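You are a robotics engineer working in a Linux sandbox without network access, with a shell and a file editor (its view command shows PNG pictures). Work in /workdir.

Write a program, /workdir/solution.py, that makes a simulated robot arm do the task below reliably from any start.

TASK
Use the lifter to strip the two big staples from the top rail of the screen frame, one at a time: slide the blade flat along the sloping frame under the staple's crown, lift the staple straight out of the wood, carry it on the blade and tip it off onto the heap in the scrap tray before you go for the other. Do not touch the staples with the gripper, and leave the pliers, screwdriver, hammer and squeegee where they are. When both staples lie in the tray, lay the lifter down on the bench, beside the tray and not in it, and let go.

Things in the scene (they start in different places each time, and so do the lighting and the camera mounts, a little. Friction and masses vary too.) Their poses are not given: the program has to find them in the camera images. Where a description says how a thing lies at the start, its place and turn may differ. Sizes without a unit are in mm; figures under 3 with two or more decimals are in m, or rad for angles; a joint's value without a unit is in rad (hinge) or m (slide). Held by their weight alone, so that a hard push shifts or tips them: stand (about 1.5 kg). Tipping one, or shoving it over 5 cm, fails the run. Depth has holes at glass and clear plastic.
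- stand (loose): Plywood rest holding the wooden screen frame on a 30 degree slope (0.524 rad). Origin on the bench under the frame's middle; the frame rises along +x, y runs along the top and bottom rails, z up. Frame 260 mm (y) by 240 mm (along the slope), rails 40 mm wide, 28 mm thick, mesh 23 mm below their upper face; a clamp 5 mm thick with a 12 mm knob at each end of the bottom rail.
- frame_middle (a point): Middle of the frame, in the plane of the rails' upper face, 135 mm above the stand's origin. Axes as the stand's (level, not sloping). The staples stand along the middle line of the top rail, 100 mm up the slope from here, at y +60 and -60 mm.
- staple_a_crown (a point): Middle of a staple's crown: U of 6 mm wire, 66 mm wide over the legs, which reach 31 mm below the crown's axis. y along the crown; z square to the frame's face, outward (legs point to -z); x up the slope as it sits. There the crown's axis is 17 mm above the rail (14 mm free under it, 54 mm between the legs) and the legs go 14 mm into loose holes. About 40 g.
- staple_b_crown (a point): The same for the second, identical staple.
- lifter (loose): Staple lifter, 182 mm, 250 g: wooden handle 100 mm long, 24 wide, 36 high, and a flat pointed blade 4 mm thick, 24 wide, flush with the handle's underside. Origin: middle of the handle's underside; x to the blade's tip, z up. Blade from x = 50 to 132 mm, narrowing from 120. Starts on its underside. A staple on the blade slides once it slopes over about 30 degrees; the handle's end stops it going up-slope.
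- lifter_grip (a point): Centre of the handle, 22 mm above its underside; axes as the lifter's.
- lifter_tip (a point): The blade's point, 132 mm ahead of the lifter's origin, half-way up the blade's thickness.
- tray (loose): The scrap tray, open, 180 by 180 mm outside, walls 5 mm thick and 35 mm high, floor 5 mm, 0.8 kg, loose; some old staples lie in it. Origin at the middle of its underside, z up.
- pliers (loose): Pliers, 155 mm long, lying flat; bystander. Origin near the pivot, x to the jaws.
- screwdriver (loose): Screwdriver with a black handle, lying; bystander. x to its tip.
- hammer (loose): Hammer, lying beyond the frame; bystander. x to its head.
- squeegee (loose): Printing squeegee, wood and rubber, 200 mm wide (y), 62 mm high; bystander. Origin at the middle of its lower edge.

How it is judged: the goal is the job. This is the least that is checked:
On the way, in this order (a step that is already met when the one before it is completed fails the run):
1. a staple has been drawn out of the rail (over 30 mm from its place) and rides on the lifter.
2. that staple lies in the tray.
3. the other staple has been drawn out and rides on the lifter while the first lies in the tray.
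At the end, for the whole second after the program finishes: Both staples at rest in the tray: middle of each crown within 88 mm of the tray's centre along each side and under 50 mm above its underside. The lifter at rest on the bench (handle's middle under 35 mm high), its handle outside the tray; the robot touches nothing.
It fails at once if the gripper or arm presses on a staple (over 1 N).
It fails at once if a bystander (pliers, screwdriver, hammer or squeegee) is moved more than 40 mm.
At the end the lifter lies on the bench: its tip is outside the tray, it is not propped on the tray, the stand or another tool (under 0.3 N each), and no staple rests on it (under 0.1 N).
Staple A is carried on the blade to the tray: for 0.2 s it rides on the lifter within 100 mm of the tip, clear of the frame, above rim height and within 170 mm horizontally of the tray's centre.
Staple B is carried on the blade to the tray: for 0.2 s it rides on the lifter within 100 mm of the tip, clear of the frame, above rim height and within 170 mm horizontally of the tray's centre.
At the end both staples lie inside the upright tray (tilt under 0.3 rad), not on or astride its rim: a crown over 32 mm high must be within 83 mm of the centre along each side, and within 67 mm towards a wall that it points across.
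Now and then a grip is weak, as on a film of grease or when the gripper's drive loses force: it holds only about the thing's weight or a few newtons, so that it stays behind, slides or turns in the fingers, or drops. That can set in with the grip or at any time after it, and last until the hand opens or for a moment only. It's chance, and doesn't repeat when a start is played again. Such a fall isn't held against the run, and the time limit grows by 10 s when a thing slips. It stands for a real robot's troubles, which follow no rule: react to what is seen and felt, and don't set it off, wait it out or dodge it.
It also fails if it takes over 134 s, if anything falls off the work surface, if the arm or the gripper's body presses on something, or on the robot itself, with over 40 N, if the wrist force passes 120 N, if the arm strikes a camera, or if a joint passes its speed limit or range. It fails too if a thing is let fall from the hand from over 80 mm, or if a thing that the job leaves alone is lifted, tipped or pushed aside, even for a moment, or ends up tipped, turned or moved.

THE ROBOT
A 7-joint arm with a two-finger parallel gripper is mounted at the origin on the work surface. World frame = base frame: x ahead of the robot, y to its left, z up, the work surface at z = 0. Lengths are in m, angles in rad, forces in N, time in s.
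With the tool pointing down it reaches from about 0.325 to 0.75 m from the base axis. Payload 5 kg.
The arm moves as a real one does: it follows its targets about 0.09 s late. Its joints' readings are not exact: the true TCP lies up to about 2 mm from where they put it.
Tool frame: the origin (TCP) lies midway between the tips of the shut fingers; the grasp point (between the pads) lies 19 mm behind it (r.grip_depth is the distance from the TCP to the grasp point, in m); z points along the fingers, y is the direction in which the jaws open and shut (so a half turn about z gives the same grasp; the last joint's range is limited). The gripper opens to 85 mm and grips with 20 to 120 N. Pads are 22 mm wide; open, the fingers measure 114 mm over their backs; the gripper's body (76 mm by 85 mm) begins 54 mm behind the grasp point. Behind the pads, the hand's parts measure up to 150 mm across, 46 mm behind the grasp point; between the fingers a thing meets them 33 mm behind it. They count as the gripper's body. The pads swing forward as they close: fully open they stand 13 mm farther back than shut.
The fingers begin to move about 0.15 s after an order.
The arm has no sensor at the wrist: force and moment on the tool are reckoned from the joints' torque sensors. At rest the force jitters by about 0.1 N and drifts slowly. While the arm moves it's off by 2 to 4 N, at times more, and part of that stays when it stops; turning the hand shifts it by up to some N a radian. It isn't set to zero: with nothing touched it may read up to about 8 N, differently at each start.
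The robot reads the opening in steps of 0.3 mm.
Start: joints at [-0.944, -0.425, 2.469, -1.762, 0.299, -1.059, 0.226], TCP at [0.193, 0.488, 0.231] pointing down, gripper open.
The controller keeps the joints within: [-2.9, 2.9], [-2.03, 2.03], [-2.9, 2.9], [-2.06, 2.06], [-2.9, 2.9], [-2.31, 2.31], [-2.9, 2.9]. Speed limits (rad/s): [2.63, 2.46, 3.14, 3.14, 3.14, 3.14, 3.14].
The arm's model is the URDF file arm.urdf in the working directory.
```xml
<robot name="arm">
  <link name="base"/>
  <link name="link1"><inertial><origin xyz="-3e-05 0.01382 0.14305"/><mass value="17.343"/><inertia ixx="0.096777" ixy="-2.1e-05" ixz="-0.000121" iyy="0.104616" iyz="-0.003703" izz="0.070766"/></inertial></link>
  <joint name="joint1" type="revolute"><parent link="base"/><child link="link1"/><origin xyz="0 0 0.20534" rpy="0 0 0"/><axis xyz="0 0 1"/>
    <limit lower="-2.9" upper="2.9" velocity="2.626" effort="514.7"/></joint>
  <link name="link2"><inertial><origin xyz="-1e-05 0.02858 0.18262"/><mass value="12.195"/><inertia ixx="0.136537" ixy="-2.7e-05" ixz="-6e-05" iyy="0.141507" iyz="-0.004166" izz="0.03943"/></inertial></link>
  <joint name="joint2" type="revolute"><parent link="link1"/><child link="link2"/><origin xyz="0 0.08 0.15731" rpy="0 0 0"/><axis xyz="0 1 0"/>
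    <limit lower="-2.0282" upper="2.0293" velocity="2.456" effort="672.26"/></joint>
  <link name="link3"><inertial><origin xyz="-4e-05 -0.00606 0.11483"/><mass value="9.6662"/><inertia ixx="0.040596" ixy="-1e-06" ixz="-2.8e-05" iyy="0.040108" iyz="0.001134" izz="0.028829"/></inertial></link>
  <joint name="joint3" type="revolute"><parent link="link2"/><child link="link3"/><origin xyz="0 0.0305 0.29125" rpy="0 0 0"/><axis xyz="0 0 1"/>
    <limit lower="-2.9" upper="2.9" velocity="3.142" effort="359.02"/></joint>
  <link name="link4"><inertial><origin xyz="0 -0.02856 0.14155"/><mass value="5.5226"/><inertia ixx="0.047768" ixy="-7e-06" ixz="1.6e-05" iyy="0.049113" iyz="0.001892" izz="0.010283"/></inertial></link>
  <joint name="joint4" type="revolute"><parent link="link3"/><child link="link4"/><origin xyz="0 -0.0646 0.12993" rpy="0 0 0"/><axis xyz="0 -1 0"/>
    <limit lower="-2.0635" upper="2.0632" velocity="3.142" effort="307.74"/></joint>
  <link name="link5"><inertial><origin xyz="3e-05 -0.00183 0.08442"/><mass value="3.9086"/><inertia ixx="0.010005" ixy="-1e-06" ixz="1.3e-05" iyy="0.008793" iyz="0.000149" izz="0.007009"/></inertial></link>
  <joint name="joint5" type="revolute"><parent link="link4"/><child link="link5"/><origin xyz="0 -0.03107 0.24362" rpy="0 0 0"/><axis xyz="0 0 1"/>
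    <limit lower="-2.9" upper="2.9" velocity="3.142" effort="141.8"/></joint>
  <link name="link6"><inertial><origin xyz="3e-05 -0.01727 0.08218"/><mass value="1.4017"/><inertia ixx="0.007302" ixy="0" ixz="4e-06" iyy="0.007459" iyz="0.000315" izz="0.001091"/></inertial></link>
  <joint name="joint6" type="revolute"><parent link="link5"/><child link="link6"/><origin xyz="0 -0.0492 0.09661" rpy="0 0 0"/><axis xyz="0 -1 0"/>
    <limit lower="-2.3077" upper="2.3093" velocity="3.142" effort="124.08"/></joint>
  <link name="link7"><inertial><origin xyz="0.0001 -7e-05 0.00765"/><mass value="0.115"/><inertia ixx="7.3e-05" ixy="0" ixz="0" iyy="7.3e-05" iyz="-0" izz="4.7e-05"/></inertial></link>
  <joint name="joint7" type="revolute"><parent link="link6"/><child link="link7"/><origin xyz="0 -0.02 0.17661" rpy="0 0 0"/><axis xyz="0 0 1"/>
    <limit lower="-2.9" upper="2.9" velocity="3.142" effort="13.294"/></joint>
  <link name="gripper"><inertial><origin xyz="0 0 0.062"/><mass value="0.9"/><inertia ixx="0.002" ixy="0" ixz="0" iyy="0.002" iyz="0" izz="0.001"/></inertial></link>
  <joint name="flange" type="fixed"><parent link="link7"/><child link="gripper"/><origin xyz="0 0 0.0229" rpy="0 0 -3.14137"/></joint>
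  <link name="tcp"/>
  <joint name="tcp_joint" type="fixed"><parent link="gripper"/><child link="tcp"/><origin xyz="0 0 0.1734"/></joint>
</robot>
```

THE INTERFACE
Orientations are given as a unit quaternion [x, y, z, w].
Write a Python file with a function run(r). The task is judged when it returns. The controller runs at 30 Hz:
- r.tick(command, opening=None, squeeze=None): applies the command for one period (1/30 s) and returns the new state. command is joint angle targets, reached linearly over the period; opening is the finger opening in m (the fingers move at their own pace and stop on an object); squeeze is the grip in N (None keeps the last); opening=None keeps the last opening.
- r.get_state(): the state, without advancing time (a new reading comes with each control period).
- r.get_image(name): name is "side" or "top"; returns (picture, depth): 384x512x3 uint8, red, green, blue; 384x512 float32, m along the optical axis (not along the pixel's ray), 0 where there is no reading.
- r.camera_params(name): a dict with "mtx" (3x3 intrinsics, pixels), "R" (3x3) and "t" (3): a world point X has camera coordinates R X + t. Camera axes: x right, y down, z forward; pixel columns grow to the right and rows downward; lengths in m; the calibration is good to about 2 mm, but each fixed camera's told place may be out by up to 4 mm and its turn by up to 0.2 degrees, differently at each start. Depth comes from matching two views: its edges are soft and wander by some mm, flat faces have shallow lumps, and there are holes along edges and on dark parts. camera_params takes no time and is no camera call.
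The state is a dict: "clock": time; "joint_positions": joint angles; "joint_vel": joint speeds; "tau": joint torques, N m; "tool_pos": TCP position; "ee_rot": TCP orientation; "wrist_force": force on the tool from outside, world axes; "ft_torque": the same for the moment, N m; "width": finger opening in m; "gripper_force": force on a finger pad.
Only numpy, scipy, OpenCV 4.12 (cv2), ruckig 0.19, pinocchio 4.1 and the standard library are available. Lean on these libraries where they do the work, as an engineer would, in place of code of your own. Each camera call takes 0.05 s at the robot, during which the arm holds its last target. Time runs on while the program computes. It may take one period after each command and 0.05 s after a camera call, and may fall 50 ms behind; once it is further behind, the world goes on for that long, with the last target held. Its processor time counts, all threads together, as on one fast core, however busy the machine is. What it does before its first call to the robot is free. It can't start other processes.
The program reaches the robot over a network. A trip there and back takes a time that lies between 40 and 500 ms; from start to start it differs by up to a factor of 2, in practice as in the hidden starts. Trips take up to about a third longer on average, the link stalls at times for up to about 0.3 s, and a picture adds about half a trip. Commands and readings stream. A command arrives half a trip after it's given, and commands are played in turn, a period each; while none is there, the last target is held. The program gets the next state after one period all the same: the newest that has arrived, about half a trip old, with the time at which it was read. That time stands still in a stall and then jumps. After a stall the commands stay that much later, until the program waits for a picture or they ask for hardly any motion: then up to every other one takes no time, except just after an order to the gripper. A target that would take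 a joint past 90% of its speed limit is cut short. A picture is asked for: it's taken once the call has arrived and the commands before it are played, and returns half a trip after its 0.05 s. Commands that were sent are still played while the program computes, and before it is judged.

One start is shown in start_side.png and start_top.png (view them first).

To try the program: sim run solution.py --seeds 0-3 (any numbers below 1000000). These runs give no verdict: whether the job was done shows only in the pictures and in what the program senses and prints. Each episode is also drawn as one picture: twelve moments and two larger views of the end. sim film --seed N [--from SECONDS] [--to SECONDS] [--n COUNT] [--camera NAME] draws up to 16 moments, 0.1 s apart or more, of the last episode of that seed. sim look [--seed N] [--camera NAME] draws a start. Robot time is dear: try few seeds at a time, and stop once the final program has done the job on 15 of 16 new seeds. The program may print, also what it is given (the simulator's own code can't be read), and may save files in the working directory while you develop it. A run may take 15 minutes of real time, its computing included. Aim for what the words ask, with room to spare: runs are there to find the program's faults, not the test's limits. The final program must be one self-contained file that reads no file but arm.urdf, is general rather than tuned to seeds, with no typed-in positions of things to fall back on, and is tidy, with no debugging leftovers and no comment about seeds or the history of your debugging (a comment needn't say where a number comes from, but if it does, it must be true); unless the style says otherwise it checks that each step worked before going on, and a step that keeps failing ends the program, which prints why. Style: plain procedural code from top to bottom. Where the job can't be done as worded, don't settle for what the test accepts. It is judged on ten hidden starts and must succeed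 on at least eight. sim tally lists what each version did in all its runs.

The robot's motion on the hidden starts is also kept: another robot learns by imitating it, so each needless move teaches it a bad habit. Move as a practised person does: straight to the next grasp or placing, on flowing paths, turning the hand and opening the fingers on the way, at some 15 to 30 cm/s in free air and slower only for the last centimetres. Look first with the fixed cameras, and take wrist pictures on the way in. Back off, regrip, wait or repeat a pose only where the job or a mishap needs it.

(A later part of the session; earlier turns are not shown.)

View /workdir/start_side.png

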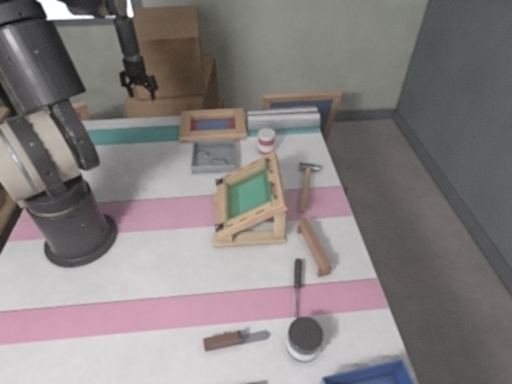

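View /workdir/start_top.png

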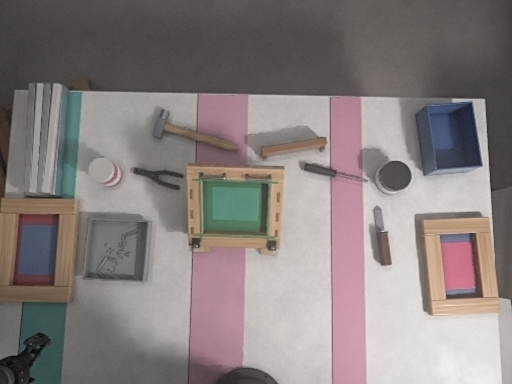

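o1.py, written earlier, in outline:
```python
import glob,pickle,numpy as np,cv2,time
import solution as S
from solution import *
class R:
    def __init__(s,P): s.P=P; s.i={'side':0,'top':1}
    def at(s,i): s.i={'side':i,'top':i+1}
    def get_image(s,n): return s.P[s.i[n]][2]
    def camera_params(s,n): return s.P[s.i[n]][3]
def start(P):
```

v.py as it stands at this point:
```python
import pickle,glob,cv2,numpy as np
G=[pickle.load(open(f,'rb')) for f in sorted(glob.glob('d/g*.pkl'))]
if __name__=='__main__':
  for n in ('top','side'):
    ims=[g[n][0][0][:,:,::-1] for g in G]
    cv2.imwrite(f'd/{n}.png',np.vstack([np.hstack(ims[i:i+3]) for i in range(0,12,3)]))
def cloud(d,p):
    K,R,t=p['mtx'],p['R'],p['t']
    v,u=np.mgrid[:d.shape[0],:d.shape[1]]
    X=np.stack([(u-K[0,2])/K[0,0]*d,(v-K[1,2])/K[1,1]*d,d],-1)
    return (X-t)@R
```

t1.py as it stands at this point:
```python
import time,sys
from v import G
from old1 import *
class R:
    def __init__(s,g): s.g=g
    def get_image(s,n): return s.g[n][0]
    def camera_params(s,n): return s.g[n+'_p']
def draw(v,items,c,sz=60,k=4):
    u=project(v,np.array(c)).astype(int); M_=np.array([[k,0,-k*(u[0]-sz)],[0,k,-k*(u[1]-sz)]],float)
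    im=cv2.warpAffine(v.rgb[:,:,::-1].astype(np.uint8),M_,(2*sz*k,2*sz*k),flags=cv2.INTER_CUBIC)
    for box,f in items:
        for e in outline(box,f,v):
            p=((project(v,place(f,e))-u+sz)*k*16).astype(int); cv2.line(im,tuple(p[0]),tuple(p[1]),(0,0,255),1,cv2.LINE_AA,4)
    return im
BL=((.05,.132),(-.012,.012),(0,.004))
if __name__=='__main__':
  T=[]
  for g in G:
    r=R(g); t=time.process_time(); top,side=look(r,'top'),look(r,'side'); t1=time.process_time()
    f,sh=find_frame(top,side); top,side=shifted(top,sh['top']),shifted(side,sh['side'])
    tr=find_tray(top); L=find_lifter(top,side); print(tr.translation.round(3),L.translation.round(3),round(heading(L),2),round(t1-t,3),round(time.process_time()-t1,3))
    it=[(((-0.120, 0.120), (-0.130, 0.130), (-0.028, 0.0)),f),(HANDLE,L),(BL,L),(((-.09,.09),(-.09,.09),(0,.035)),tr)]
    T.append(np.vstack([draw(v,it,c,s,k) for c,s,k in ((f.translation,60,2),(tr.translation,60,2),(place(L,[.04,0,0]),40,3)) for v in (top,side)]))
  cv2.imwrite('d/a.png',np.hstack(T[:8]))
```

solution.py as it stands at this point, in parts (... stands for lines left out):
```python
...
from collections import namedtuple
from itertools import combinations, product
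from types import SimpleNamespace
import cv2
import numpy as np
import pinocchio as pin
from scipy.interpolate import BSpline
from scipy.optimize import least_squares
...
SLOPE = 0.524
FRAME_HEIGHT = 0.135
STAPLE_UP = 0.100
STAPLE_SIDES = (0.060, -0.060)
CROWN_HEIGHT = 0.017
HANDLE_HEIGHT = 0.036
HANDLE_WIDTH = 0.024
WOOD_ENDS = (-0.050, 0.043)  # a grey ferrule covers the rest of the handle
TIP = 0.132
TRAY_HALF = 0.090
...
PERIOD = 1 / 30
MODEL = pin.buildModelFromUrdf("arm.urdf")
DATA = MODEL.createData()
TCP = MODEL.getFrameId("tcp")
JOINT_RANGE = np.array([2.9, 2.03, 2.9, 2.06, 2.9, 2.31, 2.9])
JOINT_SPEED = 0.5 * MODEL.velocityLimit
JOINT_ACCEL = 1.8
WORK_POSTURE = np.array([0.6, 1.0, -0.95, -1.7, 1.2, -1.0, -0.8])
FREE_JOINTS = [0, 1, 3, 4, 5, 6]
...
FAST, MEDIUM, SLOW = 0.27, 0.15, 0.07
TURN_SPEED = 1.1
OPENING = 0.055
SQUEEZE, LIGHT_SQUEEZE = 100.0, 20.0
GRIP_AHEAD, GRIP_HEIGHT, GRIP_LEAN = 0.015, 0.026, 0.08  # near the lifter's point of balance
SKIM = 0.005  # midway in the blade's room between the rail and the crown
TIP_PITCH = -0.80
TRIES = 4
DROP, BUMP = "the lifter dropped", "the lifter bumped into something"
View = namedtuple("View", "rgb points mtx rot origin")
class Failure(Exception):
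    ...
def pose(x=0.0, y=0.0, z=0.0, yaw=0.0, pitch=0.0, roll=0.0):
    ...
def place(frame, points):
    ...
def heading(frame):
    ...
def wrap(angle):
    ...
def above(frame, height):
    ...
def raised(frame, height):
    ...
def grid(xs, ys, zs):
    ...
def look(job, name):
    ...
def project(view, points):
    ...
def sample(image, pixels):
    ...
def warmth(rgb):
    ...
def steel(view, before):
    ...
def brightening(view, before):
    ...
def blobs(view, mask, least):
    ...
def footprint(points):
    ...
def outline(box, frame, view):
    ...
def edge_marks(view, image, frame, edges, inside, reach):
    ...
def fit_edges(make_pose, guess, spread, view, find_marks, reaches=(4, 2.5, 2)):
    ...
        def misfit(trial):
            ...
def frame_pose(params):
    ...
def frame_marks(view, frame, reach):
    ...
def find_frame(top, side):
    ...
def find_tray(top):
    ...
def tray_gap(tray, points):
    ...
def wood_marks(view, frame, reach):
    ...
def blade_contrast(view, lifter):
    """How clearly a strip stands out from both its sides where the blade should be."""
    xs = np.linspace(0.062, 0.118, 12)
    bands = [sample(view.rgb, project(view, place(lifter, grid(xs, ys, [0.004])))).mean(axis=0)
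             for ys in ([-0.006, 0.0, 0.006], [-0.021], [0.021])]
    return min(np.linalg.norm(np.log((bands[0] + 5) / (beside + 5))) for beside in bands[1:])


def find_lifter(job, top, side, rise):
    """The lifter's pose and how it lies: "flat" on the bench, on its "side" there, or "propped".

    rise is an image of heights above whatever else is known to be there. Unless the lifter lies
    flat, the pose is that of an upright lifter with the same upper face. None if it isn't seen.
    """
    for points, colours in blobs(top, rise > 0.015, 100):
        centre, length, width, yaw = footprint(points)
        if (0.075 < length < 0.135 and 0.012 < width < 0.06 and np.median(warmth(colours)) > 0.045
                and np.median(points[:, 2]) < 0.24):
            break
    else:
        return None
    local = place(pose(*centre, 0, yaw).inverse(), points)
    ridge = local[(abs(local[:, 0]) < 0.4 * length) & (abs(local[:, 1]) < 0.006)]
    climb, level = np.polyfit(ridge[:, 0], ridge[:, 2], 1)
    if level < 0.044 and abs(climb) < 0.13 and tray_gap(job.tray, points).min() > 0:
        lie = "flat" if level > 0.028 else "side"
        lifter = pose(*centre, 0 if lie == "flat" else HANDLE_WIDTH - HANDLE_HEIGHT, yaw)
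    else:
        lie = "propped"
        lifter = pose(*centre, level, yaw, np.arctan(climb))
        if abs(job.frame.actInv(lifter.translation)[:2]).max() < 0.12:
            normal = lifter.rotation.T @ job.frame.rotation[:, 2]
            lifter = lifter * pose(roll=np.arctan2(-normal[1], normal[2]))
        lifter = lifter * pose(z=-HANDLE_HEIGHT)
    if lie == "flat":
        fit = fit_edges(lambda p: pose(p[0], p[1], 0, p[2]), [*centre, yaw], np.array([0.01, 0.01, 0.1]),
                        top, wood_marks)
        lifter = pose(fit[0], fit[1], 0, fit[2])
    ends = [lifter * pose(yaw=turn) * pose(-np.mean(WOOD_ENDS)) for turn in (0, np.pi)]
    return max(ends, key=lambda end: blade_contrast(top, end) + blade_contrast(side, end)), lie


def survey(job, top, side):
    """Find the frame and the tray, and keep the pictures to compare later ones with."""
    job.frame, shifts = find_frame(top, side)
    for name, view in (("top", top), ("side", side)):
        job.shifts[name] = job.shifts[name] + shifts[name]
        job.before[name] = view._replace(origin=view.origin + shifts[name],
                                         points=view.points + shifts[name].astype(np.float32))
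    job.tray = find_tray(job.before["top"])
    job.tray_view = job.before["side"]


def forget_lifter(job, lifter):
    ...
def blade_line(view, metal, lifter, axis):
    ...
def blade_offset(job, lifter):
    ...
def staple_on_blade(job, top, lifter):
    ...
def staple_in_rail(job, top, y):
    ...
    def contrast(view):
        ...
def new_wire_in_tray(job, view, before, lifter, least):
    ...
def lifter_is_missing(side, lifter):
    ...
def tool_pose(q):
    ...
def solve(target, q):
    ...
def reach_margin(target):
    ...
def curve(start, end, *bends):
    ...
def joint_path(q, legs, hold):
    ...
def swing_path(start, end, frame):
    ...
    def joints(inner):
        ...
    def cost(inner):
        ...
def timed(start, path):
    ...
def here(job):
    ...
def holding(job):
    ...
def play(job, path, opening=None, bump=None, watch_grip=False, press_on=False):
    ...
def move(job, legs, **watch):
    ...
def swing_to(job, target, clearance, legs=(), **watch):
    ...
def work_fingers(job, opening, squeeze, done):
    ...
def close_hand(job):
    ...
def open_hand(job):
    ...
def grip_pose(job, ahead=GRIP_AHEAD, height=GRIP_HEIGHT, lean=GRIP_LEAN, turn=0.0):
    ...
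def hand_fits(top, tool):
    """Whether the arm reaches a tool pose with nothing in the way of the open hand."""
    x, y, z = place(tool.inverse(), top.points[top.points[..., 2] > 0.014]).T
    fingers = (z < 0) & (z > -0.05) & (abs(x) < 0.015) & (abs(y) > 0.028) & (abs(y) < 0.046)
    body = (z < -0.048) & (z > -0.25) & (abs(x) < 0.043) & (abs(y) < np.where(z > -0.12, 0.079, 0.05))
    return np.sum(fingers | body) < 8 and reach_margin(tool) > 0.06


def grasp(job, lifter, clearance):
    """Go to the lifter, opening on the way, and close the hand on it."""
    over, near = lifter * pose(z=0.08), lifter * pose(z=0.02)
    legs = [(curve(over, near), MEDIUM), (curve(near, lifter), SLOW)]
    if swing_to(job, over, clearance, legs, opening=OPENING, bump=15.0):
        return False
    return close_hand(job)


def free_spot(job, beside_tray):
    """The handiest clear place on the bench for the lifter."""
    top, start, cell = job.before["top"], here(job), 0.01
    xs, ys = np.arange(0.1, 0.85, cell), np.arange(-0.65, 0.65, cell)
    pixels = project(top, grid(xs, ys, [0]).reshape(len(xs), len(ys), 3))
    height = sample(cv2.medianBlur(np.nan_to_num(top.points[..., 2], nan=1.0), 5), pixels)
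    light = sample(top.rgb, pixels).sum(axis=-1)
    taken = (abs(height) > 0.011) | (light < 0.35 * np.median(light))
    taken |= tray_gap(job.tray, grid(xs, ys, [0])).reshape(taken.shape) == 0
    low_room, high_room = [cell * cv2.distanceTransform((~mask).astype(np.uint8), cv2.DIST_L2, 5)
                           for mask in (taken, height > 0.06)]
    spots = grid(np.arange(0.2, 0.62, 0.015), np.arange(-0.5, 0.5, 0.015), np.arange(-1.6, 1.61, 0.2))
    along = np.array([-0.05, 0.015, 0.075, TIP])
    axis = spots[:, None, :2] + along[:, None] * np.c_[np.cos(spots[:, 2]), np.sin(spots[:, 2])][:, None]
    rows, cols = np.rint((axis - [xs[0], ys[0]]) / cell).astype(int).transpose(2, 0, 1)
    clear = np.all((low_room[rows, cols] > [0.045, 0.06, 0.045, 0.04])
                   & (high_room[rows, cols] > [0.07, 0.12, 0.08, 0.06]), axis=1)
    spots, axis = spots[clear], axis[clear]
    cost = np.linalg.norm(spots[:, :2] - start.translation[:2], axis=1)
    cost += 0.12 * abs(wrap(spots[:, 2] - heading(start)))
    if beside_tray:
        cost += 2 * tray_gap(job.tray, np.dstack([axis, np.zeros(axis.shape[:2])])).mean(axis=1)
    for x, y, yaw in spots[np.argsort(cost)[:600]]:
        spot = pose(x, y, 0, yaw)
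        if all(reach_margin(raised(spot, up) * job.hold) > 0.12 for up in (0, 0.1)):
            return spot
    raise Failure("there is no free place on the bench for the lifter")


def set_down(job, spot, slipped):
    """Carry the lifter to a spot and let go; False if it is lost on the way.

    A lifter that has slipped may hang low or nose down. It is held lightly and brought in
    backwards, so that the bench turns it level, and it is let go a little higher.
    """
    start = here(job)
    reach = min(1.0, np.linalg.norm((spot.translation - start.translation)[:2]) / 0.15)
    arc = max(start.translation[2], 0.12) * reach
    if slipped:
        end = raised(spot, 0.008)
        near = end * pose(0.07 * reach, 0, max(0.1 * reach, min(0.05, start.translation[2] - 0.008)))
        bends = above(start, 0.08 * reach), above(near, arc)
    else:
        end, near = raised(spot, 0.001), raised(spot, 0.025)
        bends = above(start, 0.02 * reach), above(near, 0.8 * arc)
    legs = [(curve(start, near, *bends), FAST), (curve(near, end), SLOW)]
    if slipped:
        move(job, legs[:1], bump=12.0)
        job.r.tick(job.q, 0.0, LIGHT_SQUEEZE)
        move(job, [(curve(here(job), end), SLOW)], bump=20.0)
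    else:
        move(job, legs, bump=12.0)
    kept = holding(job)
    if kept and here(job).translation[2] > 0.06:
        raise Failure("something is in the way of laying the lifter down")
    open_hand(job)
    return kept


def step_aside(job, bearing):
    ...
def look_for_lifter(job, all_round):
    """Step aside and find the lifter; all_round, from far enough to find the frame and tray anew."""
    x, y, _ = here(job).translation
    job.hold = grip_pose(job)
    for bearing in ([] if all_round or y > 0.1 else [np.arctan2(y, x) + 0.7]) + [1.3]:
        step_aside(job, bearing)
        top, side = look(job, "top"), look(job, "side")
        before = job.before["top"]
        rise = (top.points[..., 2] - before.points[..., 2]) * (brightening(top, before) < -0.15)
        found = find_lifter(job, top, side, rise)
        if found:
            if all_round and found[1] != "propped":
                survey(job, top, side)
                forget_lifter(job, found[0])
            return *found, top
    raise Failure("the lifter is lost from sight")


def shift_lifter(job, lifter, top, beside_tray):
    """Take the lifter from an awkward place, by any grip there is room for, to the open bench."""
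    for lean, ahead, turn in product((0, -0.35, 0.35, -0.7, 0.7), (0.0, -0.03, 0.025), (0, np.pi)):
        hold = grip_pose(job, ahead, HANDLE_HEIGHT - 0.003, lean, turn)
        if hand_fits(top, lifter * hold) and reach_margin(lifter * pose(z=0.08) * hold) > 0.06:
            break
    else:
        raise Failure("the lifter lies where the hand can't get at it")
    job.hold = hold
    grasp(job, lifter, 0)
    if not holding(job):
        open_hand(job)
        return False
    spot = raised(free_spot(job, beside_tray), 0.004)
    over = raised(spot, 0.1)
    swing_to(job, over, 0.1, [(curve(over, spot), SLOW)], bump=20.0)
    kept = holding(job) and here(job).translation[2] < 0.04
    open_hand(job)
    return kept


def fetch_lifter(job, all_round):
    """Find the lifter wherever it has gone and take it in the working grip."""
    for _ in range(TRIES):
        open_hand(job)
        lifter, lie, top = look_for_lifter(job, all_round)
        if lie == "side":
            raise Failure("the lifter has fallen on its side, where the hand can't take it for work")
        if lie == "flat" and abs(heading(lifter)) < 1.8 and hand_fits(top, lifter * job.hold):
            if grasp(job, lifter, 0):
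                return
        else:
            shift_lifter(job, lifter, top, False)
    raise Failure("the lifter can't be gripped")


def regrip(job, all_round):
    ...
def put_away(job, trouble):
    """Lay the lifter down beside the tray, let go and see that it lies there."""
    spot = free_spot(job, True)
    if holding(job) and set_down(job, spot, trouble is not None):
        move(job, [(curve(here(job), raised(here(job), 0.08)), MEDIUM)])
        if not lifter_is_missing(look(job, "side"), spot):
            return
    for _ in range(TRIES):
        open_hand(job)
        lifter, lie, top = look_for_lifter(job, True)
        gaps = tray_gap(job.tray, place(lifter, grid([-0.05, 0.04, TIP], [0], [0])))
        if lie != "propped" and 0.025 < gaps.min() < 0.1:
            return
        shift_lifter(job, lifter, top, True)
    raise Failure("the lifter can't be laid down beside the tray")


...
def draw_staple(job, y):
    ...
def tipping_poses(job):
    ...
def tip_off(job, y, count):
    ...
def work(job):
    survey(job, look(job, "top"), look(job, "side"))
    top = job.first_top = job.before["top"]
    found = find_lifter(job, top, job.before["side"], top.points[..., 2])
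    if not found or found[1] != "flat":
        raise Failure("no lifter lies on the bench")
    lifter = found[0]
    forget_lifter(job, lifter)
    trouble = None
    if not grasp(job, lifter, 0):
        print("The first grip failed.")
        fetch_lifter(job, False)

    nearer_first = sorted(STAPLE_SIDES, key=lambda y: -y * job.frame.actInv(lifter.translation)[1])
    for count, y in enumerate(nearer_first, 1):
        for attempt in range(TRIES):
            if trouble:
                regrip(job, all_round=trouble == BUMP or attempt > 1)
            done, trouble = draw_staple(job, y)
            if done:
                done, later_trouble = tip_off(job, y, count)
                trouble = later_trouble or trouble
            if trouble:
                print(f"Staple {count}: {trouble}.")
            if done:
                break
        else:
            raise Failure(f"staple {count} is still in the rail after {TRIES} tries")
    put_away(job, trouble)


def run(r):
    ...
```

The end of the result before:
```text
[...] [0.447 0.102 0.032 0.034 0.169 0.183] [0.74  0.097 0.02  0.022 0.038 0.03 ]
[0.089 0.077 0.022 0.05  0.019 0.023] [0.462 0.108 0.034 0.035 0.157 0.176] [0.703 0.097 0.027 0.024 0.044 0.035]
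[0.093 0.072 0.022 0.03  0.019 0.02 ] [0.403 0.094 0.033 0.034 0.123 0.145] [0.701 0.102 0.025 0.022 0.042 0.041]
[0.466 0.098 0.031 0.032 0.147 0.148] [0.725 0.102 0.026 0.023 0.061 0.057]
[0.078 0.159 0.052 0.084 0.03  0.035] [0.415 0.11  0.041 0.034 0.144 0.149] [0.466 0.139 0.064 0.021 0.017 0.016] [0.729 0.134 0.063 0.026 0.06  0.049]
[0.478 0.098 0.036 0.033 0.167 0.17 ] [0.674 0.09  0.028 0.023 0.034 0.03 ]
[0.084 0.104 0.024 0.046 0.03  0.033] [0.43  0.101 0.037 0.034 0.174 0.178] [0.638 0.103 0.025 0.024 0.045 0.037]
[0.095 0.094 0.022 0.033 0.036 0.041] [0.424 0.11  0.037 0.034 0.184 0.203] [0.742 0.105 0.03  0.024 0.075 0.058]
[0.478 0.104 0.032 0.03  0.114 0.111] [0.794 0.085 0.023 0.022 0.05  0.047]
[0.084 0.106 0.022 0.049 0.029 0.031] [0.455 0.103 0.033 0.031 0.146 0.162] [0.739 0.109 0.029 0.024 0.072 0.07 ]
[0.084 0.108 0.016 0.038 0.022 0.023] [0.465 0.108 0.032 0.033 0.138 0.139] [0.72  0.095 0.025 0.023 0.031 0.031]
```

```bash
cd /workdir; python3 - <<'E'
s=open('solution.py').read()
i=s.index('def find_lifter'); j=s.index('def survey')
s=s[:i]+'''def find_lifter(job, top, side, rise):
    """The lifter's pose, taking its upper face for its top, and whether it lies on the bench.

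    rise is an image of heights above whatever else is known to be there. None if it isn't seen.
    """
    handles = []
    for points, colours in blobs(top, rise > 0.015, 100):
        _, length, width, _ = footprint(points)
        middle = np.median(points[:, 2])
        brown = np.median(warmth(colours[points[:, 2] >= middle]))
        if 0.075 < length < 0.14 and 0.015 < width < 0.065 and middle < 0.24 and brown > 0.065:
            handles.append((brown, points))
    if not handles:
        return None
    _, points = max(handles, key=lambda handle: handle[0])
    centre, length, _, yaw = footprint(points)
    local = place(pose(*centre, 0, yaw).inverse(), points)
    ridge = local[(abs(local[:, 0]) < 0.38 * length) & (abs(local[:, 1]) < 0.007)]
    climb, level = np.polyfit(ridge[:, 0], ridge[:, 2], 1)
    on_bench = level < 0.044 and abs(climb) < 0.22 and tray_gap(job.tray, points).min() > 0
    if on_bench:
        def lying(params):
            return pose(params[0], params[1], 0, params[2])
        wood = lying(fit_edges(lying, [*centre, yaw], np.array([0.01, 0.01, 0.1]), top, wood_marks))
    else:
        face = pose(*centre, level, yaw, np.arctan(climb))
        if abs(job.frame.actInv(face.translation)[:2]).max() < 0.12:
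            normal = face.rotation.T @ job.frame.rotation[:, 2]
            face = face * pose(roll=np.arctan2(-normal[1], normal[2]))
        wood = face * pose(z=-HANDLE_HEIGHT)
    ends = [wood * pose(yaw=turn) * pose(-np.mean(WOOD_ENDS)) for turn in (0, np.pi)]
    return max(ends, key=lambda end: blade_contrast(top, end) + blade_contrast(side, end)), on_bench


'''+s[j:]
s=s.replace('''all_round and found[1] != "propped"''','all_round and found[1]')
s=s.replace('''        lifter, lie, top = look_for_lifter(job, all_round)
        if lie == "side":
            raise Failure("the lifter has fallen on its side, where the hand can't take it for work")
        if lie == "flat" and abs(heading(lifter)) < 1.8 and hand_fits(top, lifter * job.hold):
            if grasp(job, lifter, 0):
                return
        else:
            shift_lifter(job, lifter, top, False)
''','''        lifter, on_bench, top = look_for_lifter(job, all_round)
        if not (on_bench and hand_fits(top, lifter * job.hold)):
            shift_lifter(job, lifter, top, False)
        elif grasp(job, lifter, 0):
            return
        elif abs(job.r.get_state()["width"] - HANDLE_HEIGHT) < 0.004:
            open_hand(job)
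            raise Failure("the lifter has fallen on its side, and the hand can't turn it upright")
''')
s=s.replace('''        lifter, lie, top = look_for_lifter(job, True)''','''        lifter, on_bench, top = look_for_lifter(job, True)''').replace('''lie != "propped" and''','on_bench and').replace('''if not found or found[1] != "flat":''','if not found or not found[1]:')
s=s.replace("HANDLE_HEIGHT - 0.003, lean, turn","HANDLE_HEIGHT - 0.005, lean, turn")
open('solution.py','w').write(s)
E
python3 o1.py | grep -Ev '^(blade|rail|on blade|tray|=)'
cat > o3.py <<'E'
# offline kinematic dry run over random layouts: reach, clearances, speeds
from o1 import *
import sys
from v import G
rng=np.random.default_rng(int(sys.argv[1]))
LP=np.vstack([grid(np.linspace(-.05,.132,9),[-.012,.012],[0])]); ST=grid([.04,.06],[-.033,.033],[-.026])
class Sim:
    grip_depth=.0187
    def __init__(s): s.q=np.array([-0.944,-0.425,2.469,-1.762,0.299,-1.059,0.226]); s.w=.085; s.log=[]; s.tag=''
    def get_state(s): return dict(joint_positions=s.q,width=s.w,gripper_force=100.,tool_pos=tool_pose(s.q).translation,wrist_force=np.zeros(3))
    def tick(s,q,o=None,sq=None):
        s.q=q.copy(); s.log.append((q.copy(),s.tag))
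        if o is not None: s.w=max(o,.0223)
        return s.get_state()
def box(f,P,lo,hi):
    L=place(f.inverse(),P); return np.linalg.norm(np.maximum(np.maximum(np.array(lo)-L,L-np.array(hi)),0),axis=-1)
def stand_d(job,P):
    st=pose(*job.frame.translation[:2],0,heading(job.frame))
    return np.minimum(box(job.frame,P,(-.12,-.13,-.03),(.12,.13,0)),np.minimum(box(st,P,(-.125,-.13,0),(.125,.13,.04)),box(job.frame,P,(.097,-.093,0),(.103,.093,.02)) if 0 else 9))
S.look=lambda job,n:None; S.blade_offset=lambda j,l:np.zeros(3); S.staple_on_blade=lambda*a:True; S.new_wire_in_tray=lambda*a:True; S.lifter_is_missing=lambda*a:False
res=[]
Ps=[gp(g) for g in G]+[pickle.load(open(f,'rb'))['pics'] for f in sorted(glob.glob('d/p*.pkl'))]
import o1
for it in range(int(sys.argv[2])):
    job,L,_=start(Ps[it%len(Ps)]); rand=it>=len(Ps)
    if rand:
        sg=rng.choice([-1,1]); u=lambda a,b:rng.choice([a,b,rng.uniform(a,b)])
        job.frame=frame_pose([u(.52,.64),u(-.07,.07),u(-.25,.25)]); job.tray=pose(u(.36,.5),sg*u(.29,.4),0,u(-.4,.4)); L=pose(u(.38,.5),-sg*u(.28,.4),0,u(-.55,.55))
    job.r=r=Sim(); job.q=r.q.copy(); t0=time.process_time()
    try:
        r.tag='grasp'; grasp(job,L,0)
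        for k,y in enumerate(sorted(STAPLE_SIDES,key=lambda y:-y*L.translation[1])):
            r.tag='draw%d'%k; draw_staple(job,y); r.tag='tip%d'%k; tip_off(job,y,1)
        r.tag='away'
        if not rand: put_away(job,None)
    except Failure as e: print('FAIL',e,r.tag,job.frame.translation,heading(job.frame),job.tray.translation,L.translation,heading(L)); continue
    Q=np.array([q for q,_ in r.log]); tags=np.array([t for _,t in r.log]); Ls=[tool_pose(q)*job.hold.inverse() for q in Q]
    o={}
    for tag in sorted(set(tags)):
        ds,dt,da,dh=[],[],[],[]
        for i in np.where(tags==tag)[0]:
            l=Ls[i]; loc=job.frame.actInv(l.translation)
            T=tool_pose(Q[i]); hand=place(T,np.vstack([grid([-.038,.038],[-.075,.075],[-.065,-.1]),grid([-.011,.011],[-.04,.04],[0])]))
            P=place(l,LP) if tag!='grasp' else hand
            if tag[:3]=='tip' and l.rotation[2,0]>-.5: P=np.vstack([P,place(l,ST)])
            if not(tag[:4]=='draw' and abs(abs(loc[1])-.06)<.012 and loc[2]<.07): ds.append(stand_d(job,P).min()); dh.append(stand_d(job,hand).min())
            lt=place(job.tray.inverse(),np.vstack([P,hand])); m=abs(lt[:,:2]).max(1); dt.append(np.hypot(m-.0875,np.maximum(lt[:,2]-.035,0)).min())
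            J=np.array([DATA.oMi[j].translation for j in(3,4,5,6,7)]); A=np.vstack([np.linspace(a,b,5) for a,b in zip(J,J[1:])]); da.append(stand_d(job,A).min())
        o[tag]=[min(ds),min(dt),min(dh),min(da)]
    P=np.array([tool_pose(q).translation for q in Q]); v=np.linalg.norm(np.diff(P,axis=0),axis=1)*30
    res.append(o)
    if not rand: print(it,'T',round(len(Q)/30,1),'vmax',v.max().round(2),'margin',(JOINT_RANGE-abs(Q)).min().round(2),'tray',job.tray.translation[:2],'spot',Ls[-1].translation[:2],round(heading(Ls[-1]),2),'tipyaw',round(heading(Ls[np.where(tags=='tip1')[0][-1]]),2),'gap',tray_gap(job.tray,place(Ls[-1],LP)).min().round(3))
    else: o['m']=[(JOINT_RANGE-abs(Q)).min()]
for tag in ('grasp','draw0','tip0','draw1','tip1','away','m'):
    a=np.array([o[tag] for o in res if tag in o]); print(tag,a.min(0),np.percentile(a,10,axis=0))
E
python3 o3.py 0 100
```

```text
True [0.446 0.329 0.   ] 0.08
True [0.467 0.317 0.   ] 0.07
True [ 0.489 -0.359  0.   ] 0.14
True [ 0.42 -0.31  0.  ] 0.43
True [ 0.466 -0.281  0.   ] -0.05
True [0.467 0.306 0.   ] 0.51
True [ 0.48  -0.285  0.   ] 0.04
True [0.403 0.365 0.   ] 0.3
True [ 0.432 -0.299  0.   ] 0.03
True [0.422 0.383 0.   ] 0.26
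True [ 0.477 -0.312  0.   ] 0.38
True [0.462 0.305 0.   ] -0.38
True [0.456 0.291 0.   ] 0.02
True [ 0.444 -0.379  0.   ] 0.11
True [ 0.494 -0.388  0.   ] 0.51
-- True
-- True
-- True
-- True
-- True
-- True
-- True
-- True
-- True
-- True
-- True
-- True
-- True
(np.True_, array([0.48 , 0.249, 0.   ]), np.float64(0.01108667440790138), np.True_)
(np.True_, array([0.403, 0.012, 0.   ]), np.float64(1.8801627558842755), np.False_)
(np.True_, array([ 0.485, -0.203,  0.   ]), np.float64(-0.06682204167480489), np.True_)
(np.True_, array([0.463, 0.289, 0.   ]), np.float64(0.7203807737398104), np.True_)
(np.True_, array([0.469, 0.266, 0.   ]), np.float64(-0.17480716194714033), np.True_)
(np.True_, array([0.489, 0.119, 0.   ]), np.float64(0.08438472974299735), np.False_)
(np.True_, array([ 0.496, -0.238,  0.   ]), np.float64(-0.35556523161007436), np.True_)
0 T 23.4 vmax 0.27 margin 0.12 tray [ 0.437 -0.346] spot [ 0.275 -0.455] -0.2 tipyaw 0.13 gap 0.037
1 T 23.7 vmax 0.27 margin 0.13 tray [ 0.477 -0.383] spot [ 0.305 -0.38 ] 1.0 tipyaw 0.38 gap 0.035
2 T 24.7 vmax 0.27 margin 0.12 tray [0.402 0.288] spot [0.26 0.16] -0.2 tipyaw -0.13 gap 0.034
3 T 25.2 vmax 0.27 margin 0.12 tray [0.439 0.361] spot [0.32  0.235] -0.2 tipyaw -0.31 gap 0.043
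4 T 24.5 vmax 0.27 margin 0.12 tray [0.482 0.352] spot [0.32  0.325] -1.0 tipyaw -0.54 gap 0.023
5 T 23.1 vmax 0.27 margin 0.12 tray [ 0.479 -0.296] spot [ 0.35 -0.44] 0.0 tipyaw 0.18 gap 0.04
6 T 24.6 vmax 0.27 margin 0.12 tray [0.456 0.357] spot [0.29 0.37] -1.2 tipyaw -0.42 gap 0.029
7 T 24.0 vmax 0.27 margin 0.12 tray [ 0.399 -0.324] spot [ 0.26  -0.185] 0.0 tipyaw 0.05 gap 0.028
8 T 25.0 vmax 0.27 margin 0.12 tray [0.373 0.352] spot [0.23 0.22] -0.2 tipyaw -0.07 gap 0.037
9 T 24.4 vmax 0.27 margin 0.13 tray [ 0.369 -0.363] spot [ 0.215 -0.245] 0.2 tipyaw 0.12 gap 0.035
10 T 24.7 vmax 0.27 margin 0.12 tray [0.455 0.324] spot [0.29 0.37] -1.4 tipyaw -0.44 gap 0.045
11 T 23.9 vmax 0.27 margin 0.12 tray [ 0.436 -0.385] spot [ 0.29 -0.26] 0.2 tipyaw 0.17 gap 0.036
12 T 23.4 vmax 0.27 margin 0.12 tray [ 0.426 -0.294] spot [ 0.29  -0.425] -0.2 tipyaw -0.14 gap 0.047
13 T 24.9 vmax 0.27 margin 0.12 tray [0.478 0.317] spot [0.32 0.37] -1.4 tipyaw -0.49 gap 0.034
14 T 24.8 vmax 0.27 margin 0.12 tray [0.493 0.309] spot [0.335 0.355] -1.6 tipyaw -0.51 gap 0.039
15 T 23.5 vmax 0.27 margin 0.12 tray [ 0.427 -0.292] spot [ 0.275 -0.155] 0.0 tipyaw -0.14 gap 0.028
16 T 24.9 vmax 0.27 margin 0.12 tray [0.481 0.318] spot [0.32 0.37] -1.4 tipyaw -0.49 gap 0.036
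17 T 24.5 vmax 0.27 margin 0.12 tray [0.491 0.353] spot [0.335 0.4  ] -1.6 tipyaw -0.57 gap 0.047
18 T 24.2 vmax 0.27 margin 0.12 tray [ 0.396 -0.373] spot [ 0.23  -0.365] 1.0 tipyaw -0.02 gap 0.025
19 T 23.9 vmax 0.27 margin 0.13 tray [ 0.425 -0.365] spot [ 0.26  -0.335] 1.0 tipyaw -0.01 gap 0.026
20 T 23.8 vmax 0.27 margin 0.12 tray [ 0.417 -0.374] spot [ 0.26  -0.335] 1.0 tipyaw -0.01 gap 0.029
21 T 24.9 vmax 0.27 margin 0.12 tray [0.471 0.378] spot [0.305 0.4  ] -1.2 tipyaw -0.49 gap 0.03
grasp [0.    0.198 0.    0.104] [0.077 0.205 0.077 0.185]
draw0 [0.    0.136 0.    0.104] [0.049 0.176 0.058 0.185]
tip0 [0.039 0.053 0.072 0.147] [0.039 0.053 0.072 0.178]
draw1 [0.051 0.053 0.059 0.147] [0.055 0.053 0.063 0.178]
tip1 [0.039 0.053 0.072 0.147] [0.039 0.053 0.072 0.178]
away [0.04  0.016 0.123 0.168] [0.087 0.02  0.137 0.183]
m [0.081] [0.101]
```

```bash
cd /workdir; python3 - <<'E'
s=open('solution.py').read()
s=s.replace('''    along = np.array([-0.05, 0.015, 0.075, TIP])''','''    spots = spots[np.hypot(spots[:, 0], spots[:, 1]) > 0.335]
    along = np.array([-0.05, -0.02, GRIP_AHEAD, 0.05, 0.09, TIP])''').replace('''[0.045, 0.06, 0.045, 0.04])''','''[0.045, 0.05, 0.06, 0.05, 0.045, 0.045])''').replace("[0.07, 0.12, 0.08, 0.06]","[0.07, 0.09, 0.12, 0.09, 0.08, 0.06]")
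s=s.replace("bends = above(start, 0.02 * reach), above(near, 0.8 * arc)","bends = above(start, 0.03 * reach), above(near, 0.9 * arc)")
s=s.replace('''def fetch_lifter(job, all_round):
    """Find the lifter wherever it has gone and take it in the working grip."""
    for _ in range(TRIES):
        open_hand(job)
        lifter, on_bench, top = look_for_lifter(job, all_round)
''','''def fetch_lifter(job, all_round, sighting=None):
    """Take the lifter in the working grip, looking for it unless it has just been sighted."""
    for _ in range(TRIES):
        if not sighting:
            open_hand(job)
        lifter, on_bench, top = sighting or look_for_lifter(job, all_round)
        sighting = None
''')
s=s.replace('''    trouble = None
    if not grasp(job, lifter, 0):
        print("The first grip failed.")
        fetch_lifter(job, False)

''','''    fetch_lifter(job, False, (lifter, True, top))

    trouble = None
''')
s=s.replace("def grasp(job, lifter, clearance):","def grasp(job, lifter):").replace("swing_to(job, over, clearance, legs","swing_to(job, over, 0, legs").replace("grasp(job, lifter, 0)","grasp(job, lifter)")
open('solution.py','w').write(s)
E
sed -i 's/grasp(job,L,0)/grasp(job,L)/' o3.py; python3 o3.py 0 22 | tail -29; sim run solution.py --seeds 21-24 | sed -E 's/(\.[0-9]{3})[0-9]+/\1/g'
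```

```text
0 T 23.8 vmax 0.27 margin 0.12 tray [ 0.437 -0.346] spot [ 0.275 -0.305] 1.0 tipyaw 0.13 gap 0.032
1 T 23.7 vmax 0.27 margin 0.13 tray [ 0.477 -0.383] spot [ 0.32 -0.35] 1.0 tipyaw 0.38 gap 0.033
2 T 24.5 vmax 0.27 margin 0.12 tray [0.402 0.288] spot [0.32  0.445] 0.0 tipyaw -0.13 gap 0.053
3 T 25.3 vmax 0.27 margin 0.12 tray [0.439 0.361] spot [0.29 0.25] -0.4 tipyaw -0.31 gap 0.041
4 T 24.6 vmax 0.27 margin 0.12 tray [0.482 0.352] spot [0.32 0.4 ] -1.4 tipyaw -0.54 gap 0.048
5 T 23.1 vmax 0.27 margin 0.12 tray [ 0.479 -0.296] spot [ 0.35 -0.44] 0.0 tipyaw 0.18 gap 0.04
6 T 24.6 vmax 0.27 margin 0.12 tray [0.456 0.357] spot [0.29  0.355] -1.2 tipyaw -0.42 gap 0.035
7 T 23.8 vmax 0.27 margin 0.12 tray [ 0.399 -0.324] spot [ 0.275 -0.47 ] 0.0 tipyaw 0.05 gap 0.043
8 T 25.1 vmax 0.27 margin 0.12 tray [0.373 0.352] spot [0.215 0.295] -1.0 tipyaw -0.07 gap 0.032
9 T 24.5 vmax 0.27 margin 0.13 tray [ 0.369 -0.363] spot [ 0.275 -0.215] 0.2 tipyaw 0.12 gap 0.053
10 T 24.7 vmax 0.27 margin 0.12 tray [0.455 0.324] spot [0.29 0.37] -1.4 tipyaw -0.44 gap 0.045
11 T 23.9 vmax 0.27 margin 0.12 tray [ 0.436 -0.385] spot [ 0.29 -0.26] 0.2 tipyaw 0.17 gap 0.036
12 T 23.6 vmax 0.27 margin 0.12 tray [ 0.426 -0.294] spot [ 0.32  -0.125] -0.2 tipyaw -0.14 gap 0.043
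13 T 24.8 vmax 0.27 margin 0.12 tray [0.478 0.317] spot [0.305 0.28 ] -1.0 tipyaw -0.49 gap 0.03
14 T 24.8 vmax 0.27 margin 0.12 tray [0.493 0.309] spot [0.335 0.355] -1.6 tipyaw -0.51 gap 0.039
15 T 23.5 vmax 0.27 margin 0.12 tray [ 0.427 -0.292] spot [ 0.305 -0.14 ] 0.0 tipyaw -0.14 gap 0.042
16 T 24.9 vmax 0.27 margin 0.12 tray [0.481 0.318] spot [0.32 0.37] -1.4 tipyaw -0.49 gap 0.036
17 T 24.5 vmax 0.27 margin 0.12 tray [0.491 0.353] spot [0.335 0.4  ] -1.6 tipyaw -0.57 gap 0.047
18 T 24.0 vmax 0.27 margin 0.12 tray [ 0.396 -0.373] spot [ 0.305 -0.215] 0.0 tipyaw -0.02 gap 0.034
19 T 23.9 vmax 0.27 margin 0.13 tray [ 0.425 -0.365] spot [ 0.275 -0.305] 1.0 tipyaw -0.01 gap 0.03
20 T 23.7 vmax 0.27 margin 0.12 tray [ 0.417 -0.374] spot [ 0.29  -0.215] 0.0 tipyaw -0.01 gap 0.036
21 T 24.9 vmax 0.27 margin 0.12 tray [0.471 0.378] spot [0.305 0.385] -1.2 tipyaw -0.49 gap 0.032
grasp [0.053 0.203 0.053 0.167] [0.071 0.23  0.071 0.185]
draw0 [0.055 0.216 0.053 0.167] [0.057 0.239 0.063 0.185]
tip0 [0.039 0.053 0.072 0.168] [0.039 0.053 0.072 0.183]
draw1 [0.056 0.053 0.064 0.168] [0.056 0.053 0.065 0.183]
tip1 [0.039 0.053 0.072 0.168] [0.039 0.053 0.072 0.183]
away [0.035 0.011 0.099 0.168] [0.051 0.02  0.118 0.183]
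seed 21: ran (51.92 s, 0.25 s of it while the program computed)
  peaks (forces smoothed over 0.04 s; joint_speed as a share of its limit): {'wrist_N': 43.31, 'joint_speed': 0.5}
  printed:
    blade [-5.    3.41 -6.52  0.15  0.72  0.19]
    Staple 1: the lifter has shifted in the fingers.
    blade [-5.    4.04 -7.21  0.16  0.71  0.15]
    Staple 1: the lifter has shifted in the fingers.
    blade [-3.    3.45 -6.98  0.12  0.72  0.18]
    Staple 1: the lifter has shifted in the fingers.
    blade [-3.    3.41 -7.61  0.15  0.73  0.21]
    Staple 1: the lifter has shifted in the fingers.
    Stopped: staple 1 is still in the rail after 4 tries.
seed 22: ran (33.02 s, 0.09 s of it while the program computed)
  peaks (forces smoothed over 0.04 s; joint_speed as a share of its limit): {'wrist_N': 25.22, 'joint_speed': 0.46}
  printed:
    blade [ 2.   -2.37  1.73  0.01  0.79  0.48]
    on blade [0.22 0.46]
    tray 0.131 0.016
    blade [ 1.    0.03 -2.2   0.03  0.75  0.37]
    on blade [0.53 0.3 ]
    tray 0.138 0.016
    Both staples lie in the tray and the lifter lies beside it.
seed 23: ran (33.85 s, 0.08 s of it while the program computed)
  peaks (forces smoothed over 0.04 s; joint_speed as a share of its limit): {'wrist_N': 33.3, 'joint_speed': 0.51}
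  printed:
    blade [-1.   -1.97 -2.81  0.02  0.75  0.33]
    on blade [0.24 0.29]
    tray 0.207 0.013
    blade [ 2.   -3.85  4.52 -0.03  0.79  0.45]
    on blade [0.41 0.52]
    tray 0.107 0.011
    Both staples lie in the tray and the lifter lies beside it.
seed 24: ran (38.41 s, 0.09 s of it while the program computed)
  peaks (forces smoothed over 0.04 s; joint_speed as a share of its limit): {'wrist_N': 28.03, 'joint_speed': 0.5}
  printed:
    Staple 1: the grip weakened.
    blade [2.   2.63 2.27 0.01 0.72 0.36]
    on blade [0.14 0.36]
    tray 0.136 0.013
    blade [ 5.   -0.25  6.56 -0.    0.73  0.54]
    on blade [0.28 0.36]
    tray 0.140 0.014
    Both staples lie in the tray and the lifter lies beside it.
seed 21 drawn, picture: /workdir/pics/film_42_21.png
seed 22 drawn, picture: /workdir/pics/film_42_22.png
seed 23 drawn, picture: /workdir/pics/film_42_23.png
seed 24 drawn, picture: /workdir/pics/film_42_24.png
4 run
Traceback (most recent call last):
  File "/workdir/o3.py", line 55, in <module>
    a=np.array([o[tag] for o in res if tag in o]); print(tag,a.min(0),np.percentile(a,10,axis=0))
                                                             ~~~~~^^^
ValueError: zero-size array to reduction operation minimum which has no identity
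```

```bash
cd /workdir; cat > wrap.py <<'E'
import sys
inj=sys.argv[1] if len(sys.argv)>1 else ''
s=open('solution.py').read()+'''
import pickle,time,sys
_run=run
class Rec:
    def __init__(s,r): s.r=r; s.grip_depth=r.grip_depth; s.log=[]; s.pics=[]; s.n=0; s.mem={}; s.o=None; s.sq=None
    def get_state(s): return s.r.get_state()
    def camera_params(s,n): return s.r.camera_params(n)
    def where(s):
        f=sys._getframe(); o=[]
        while f: o.append(f.f_code.co_name); f=f.f_back
        return o
    def get_image(s,n):
        im=s.r.get_image(n); s.pics.append((s.where()[3],n,im,s.r.camera_params(n),s.r.get_state())); return im
    def tick(s,q,o=None,sq=None):
        w=s.where()
        if o is not None: s.o=o
        if sq is not None: s.sq=sq
        o,sq=inject(s,w,o,sq)
        st=s.r.tick(q,o,sq); s.log.append((q,st,w[2:8])); return st
def inject(s,w,o,sq):
'''+(open(inj).read() if inj else '')+'''
    return o,sq
def run(r):
    R=Rec(r)
    try: _run(R)
    finally:
        name=f'd/w{time.time_ns()%10**14//10**6}.pkl'; print(name); pickle.dump(dict(log=R.log,pics=R.pics),open(name,'wb'))
'''
open('dev.py','w').write(s)
E
python3 wrap.py; sed -i 's/^TRIES = 4/TRIES = 1/' dev.py; sim run dev.py --seeds 21-21
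cat > o4.py <<'E'
from o1 import *
from t1 import draw,BL
import sys
def wstart(P): return start([P[1],P[0]]+P[2:])
if __name__=='__main__':
  T=[]
  for f in sys.argv[1:]:
    P=pickle.load(open(f,'rb'))['pics']; job,L,_=wstart(P)
    for i,p in enumerate(P):
      if p[0]=='blade_offset' and p[1]=='side':
        job.r.at(i); v=look(job,'side'); L=tool_pose(p[4]['joint_positions'])*job.hold.inverse(); c=place(L,[.08,0,0])
        m=v._replace(rgb=np.repeat(steel(v,job.before['side'])[...,None]*255,3,-1))
        T.append(np.hstack([draw(v,[],c,30,6),draw(job.before['side'],[(BL,L)],c,30,6),draw(m,[(BL,L)],c,30,6)]))
  cv2.imwrite('d/a.png',np.vstack(T))
E
python3 o4.py $(ls d/w*.pkl | tail -1)
```

View /workdir/d/a.png

View /workdir/pics/film_42_24.png

```text
seed 21: ran (10.56 s, 0.08 s of it while the program computed)
  peaks (forces smoothed over 0.04 s; joint_speed as a share of its limit): {'wrist_N': 32.35, 'joint_speed': 0.5}
  printed:
    blade [-5.    3.41 -6.52  0.15  0.72  0.19]
    Staple 1: the lifter has shifted in the fingers.
    Stopped: staple 1 is still in the rail after 1 tries.
    d/w15611390.pkl
seed 21 drawn, picture: /workdir/pics/film_43_21.png
1 run
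```

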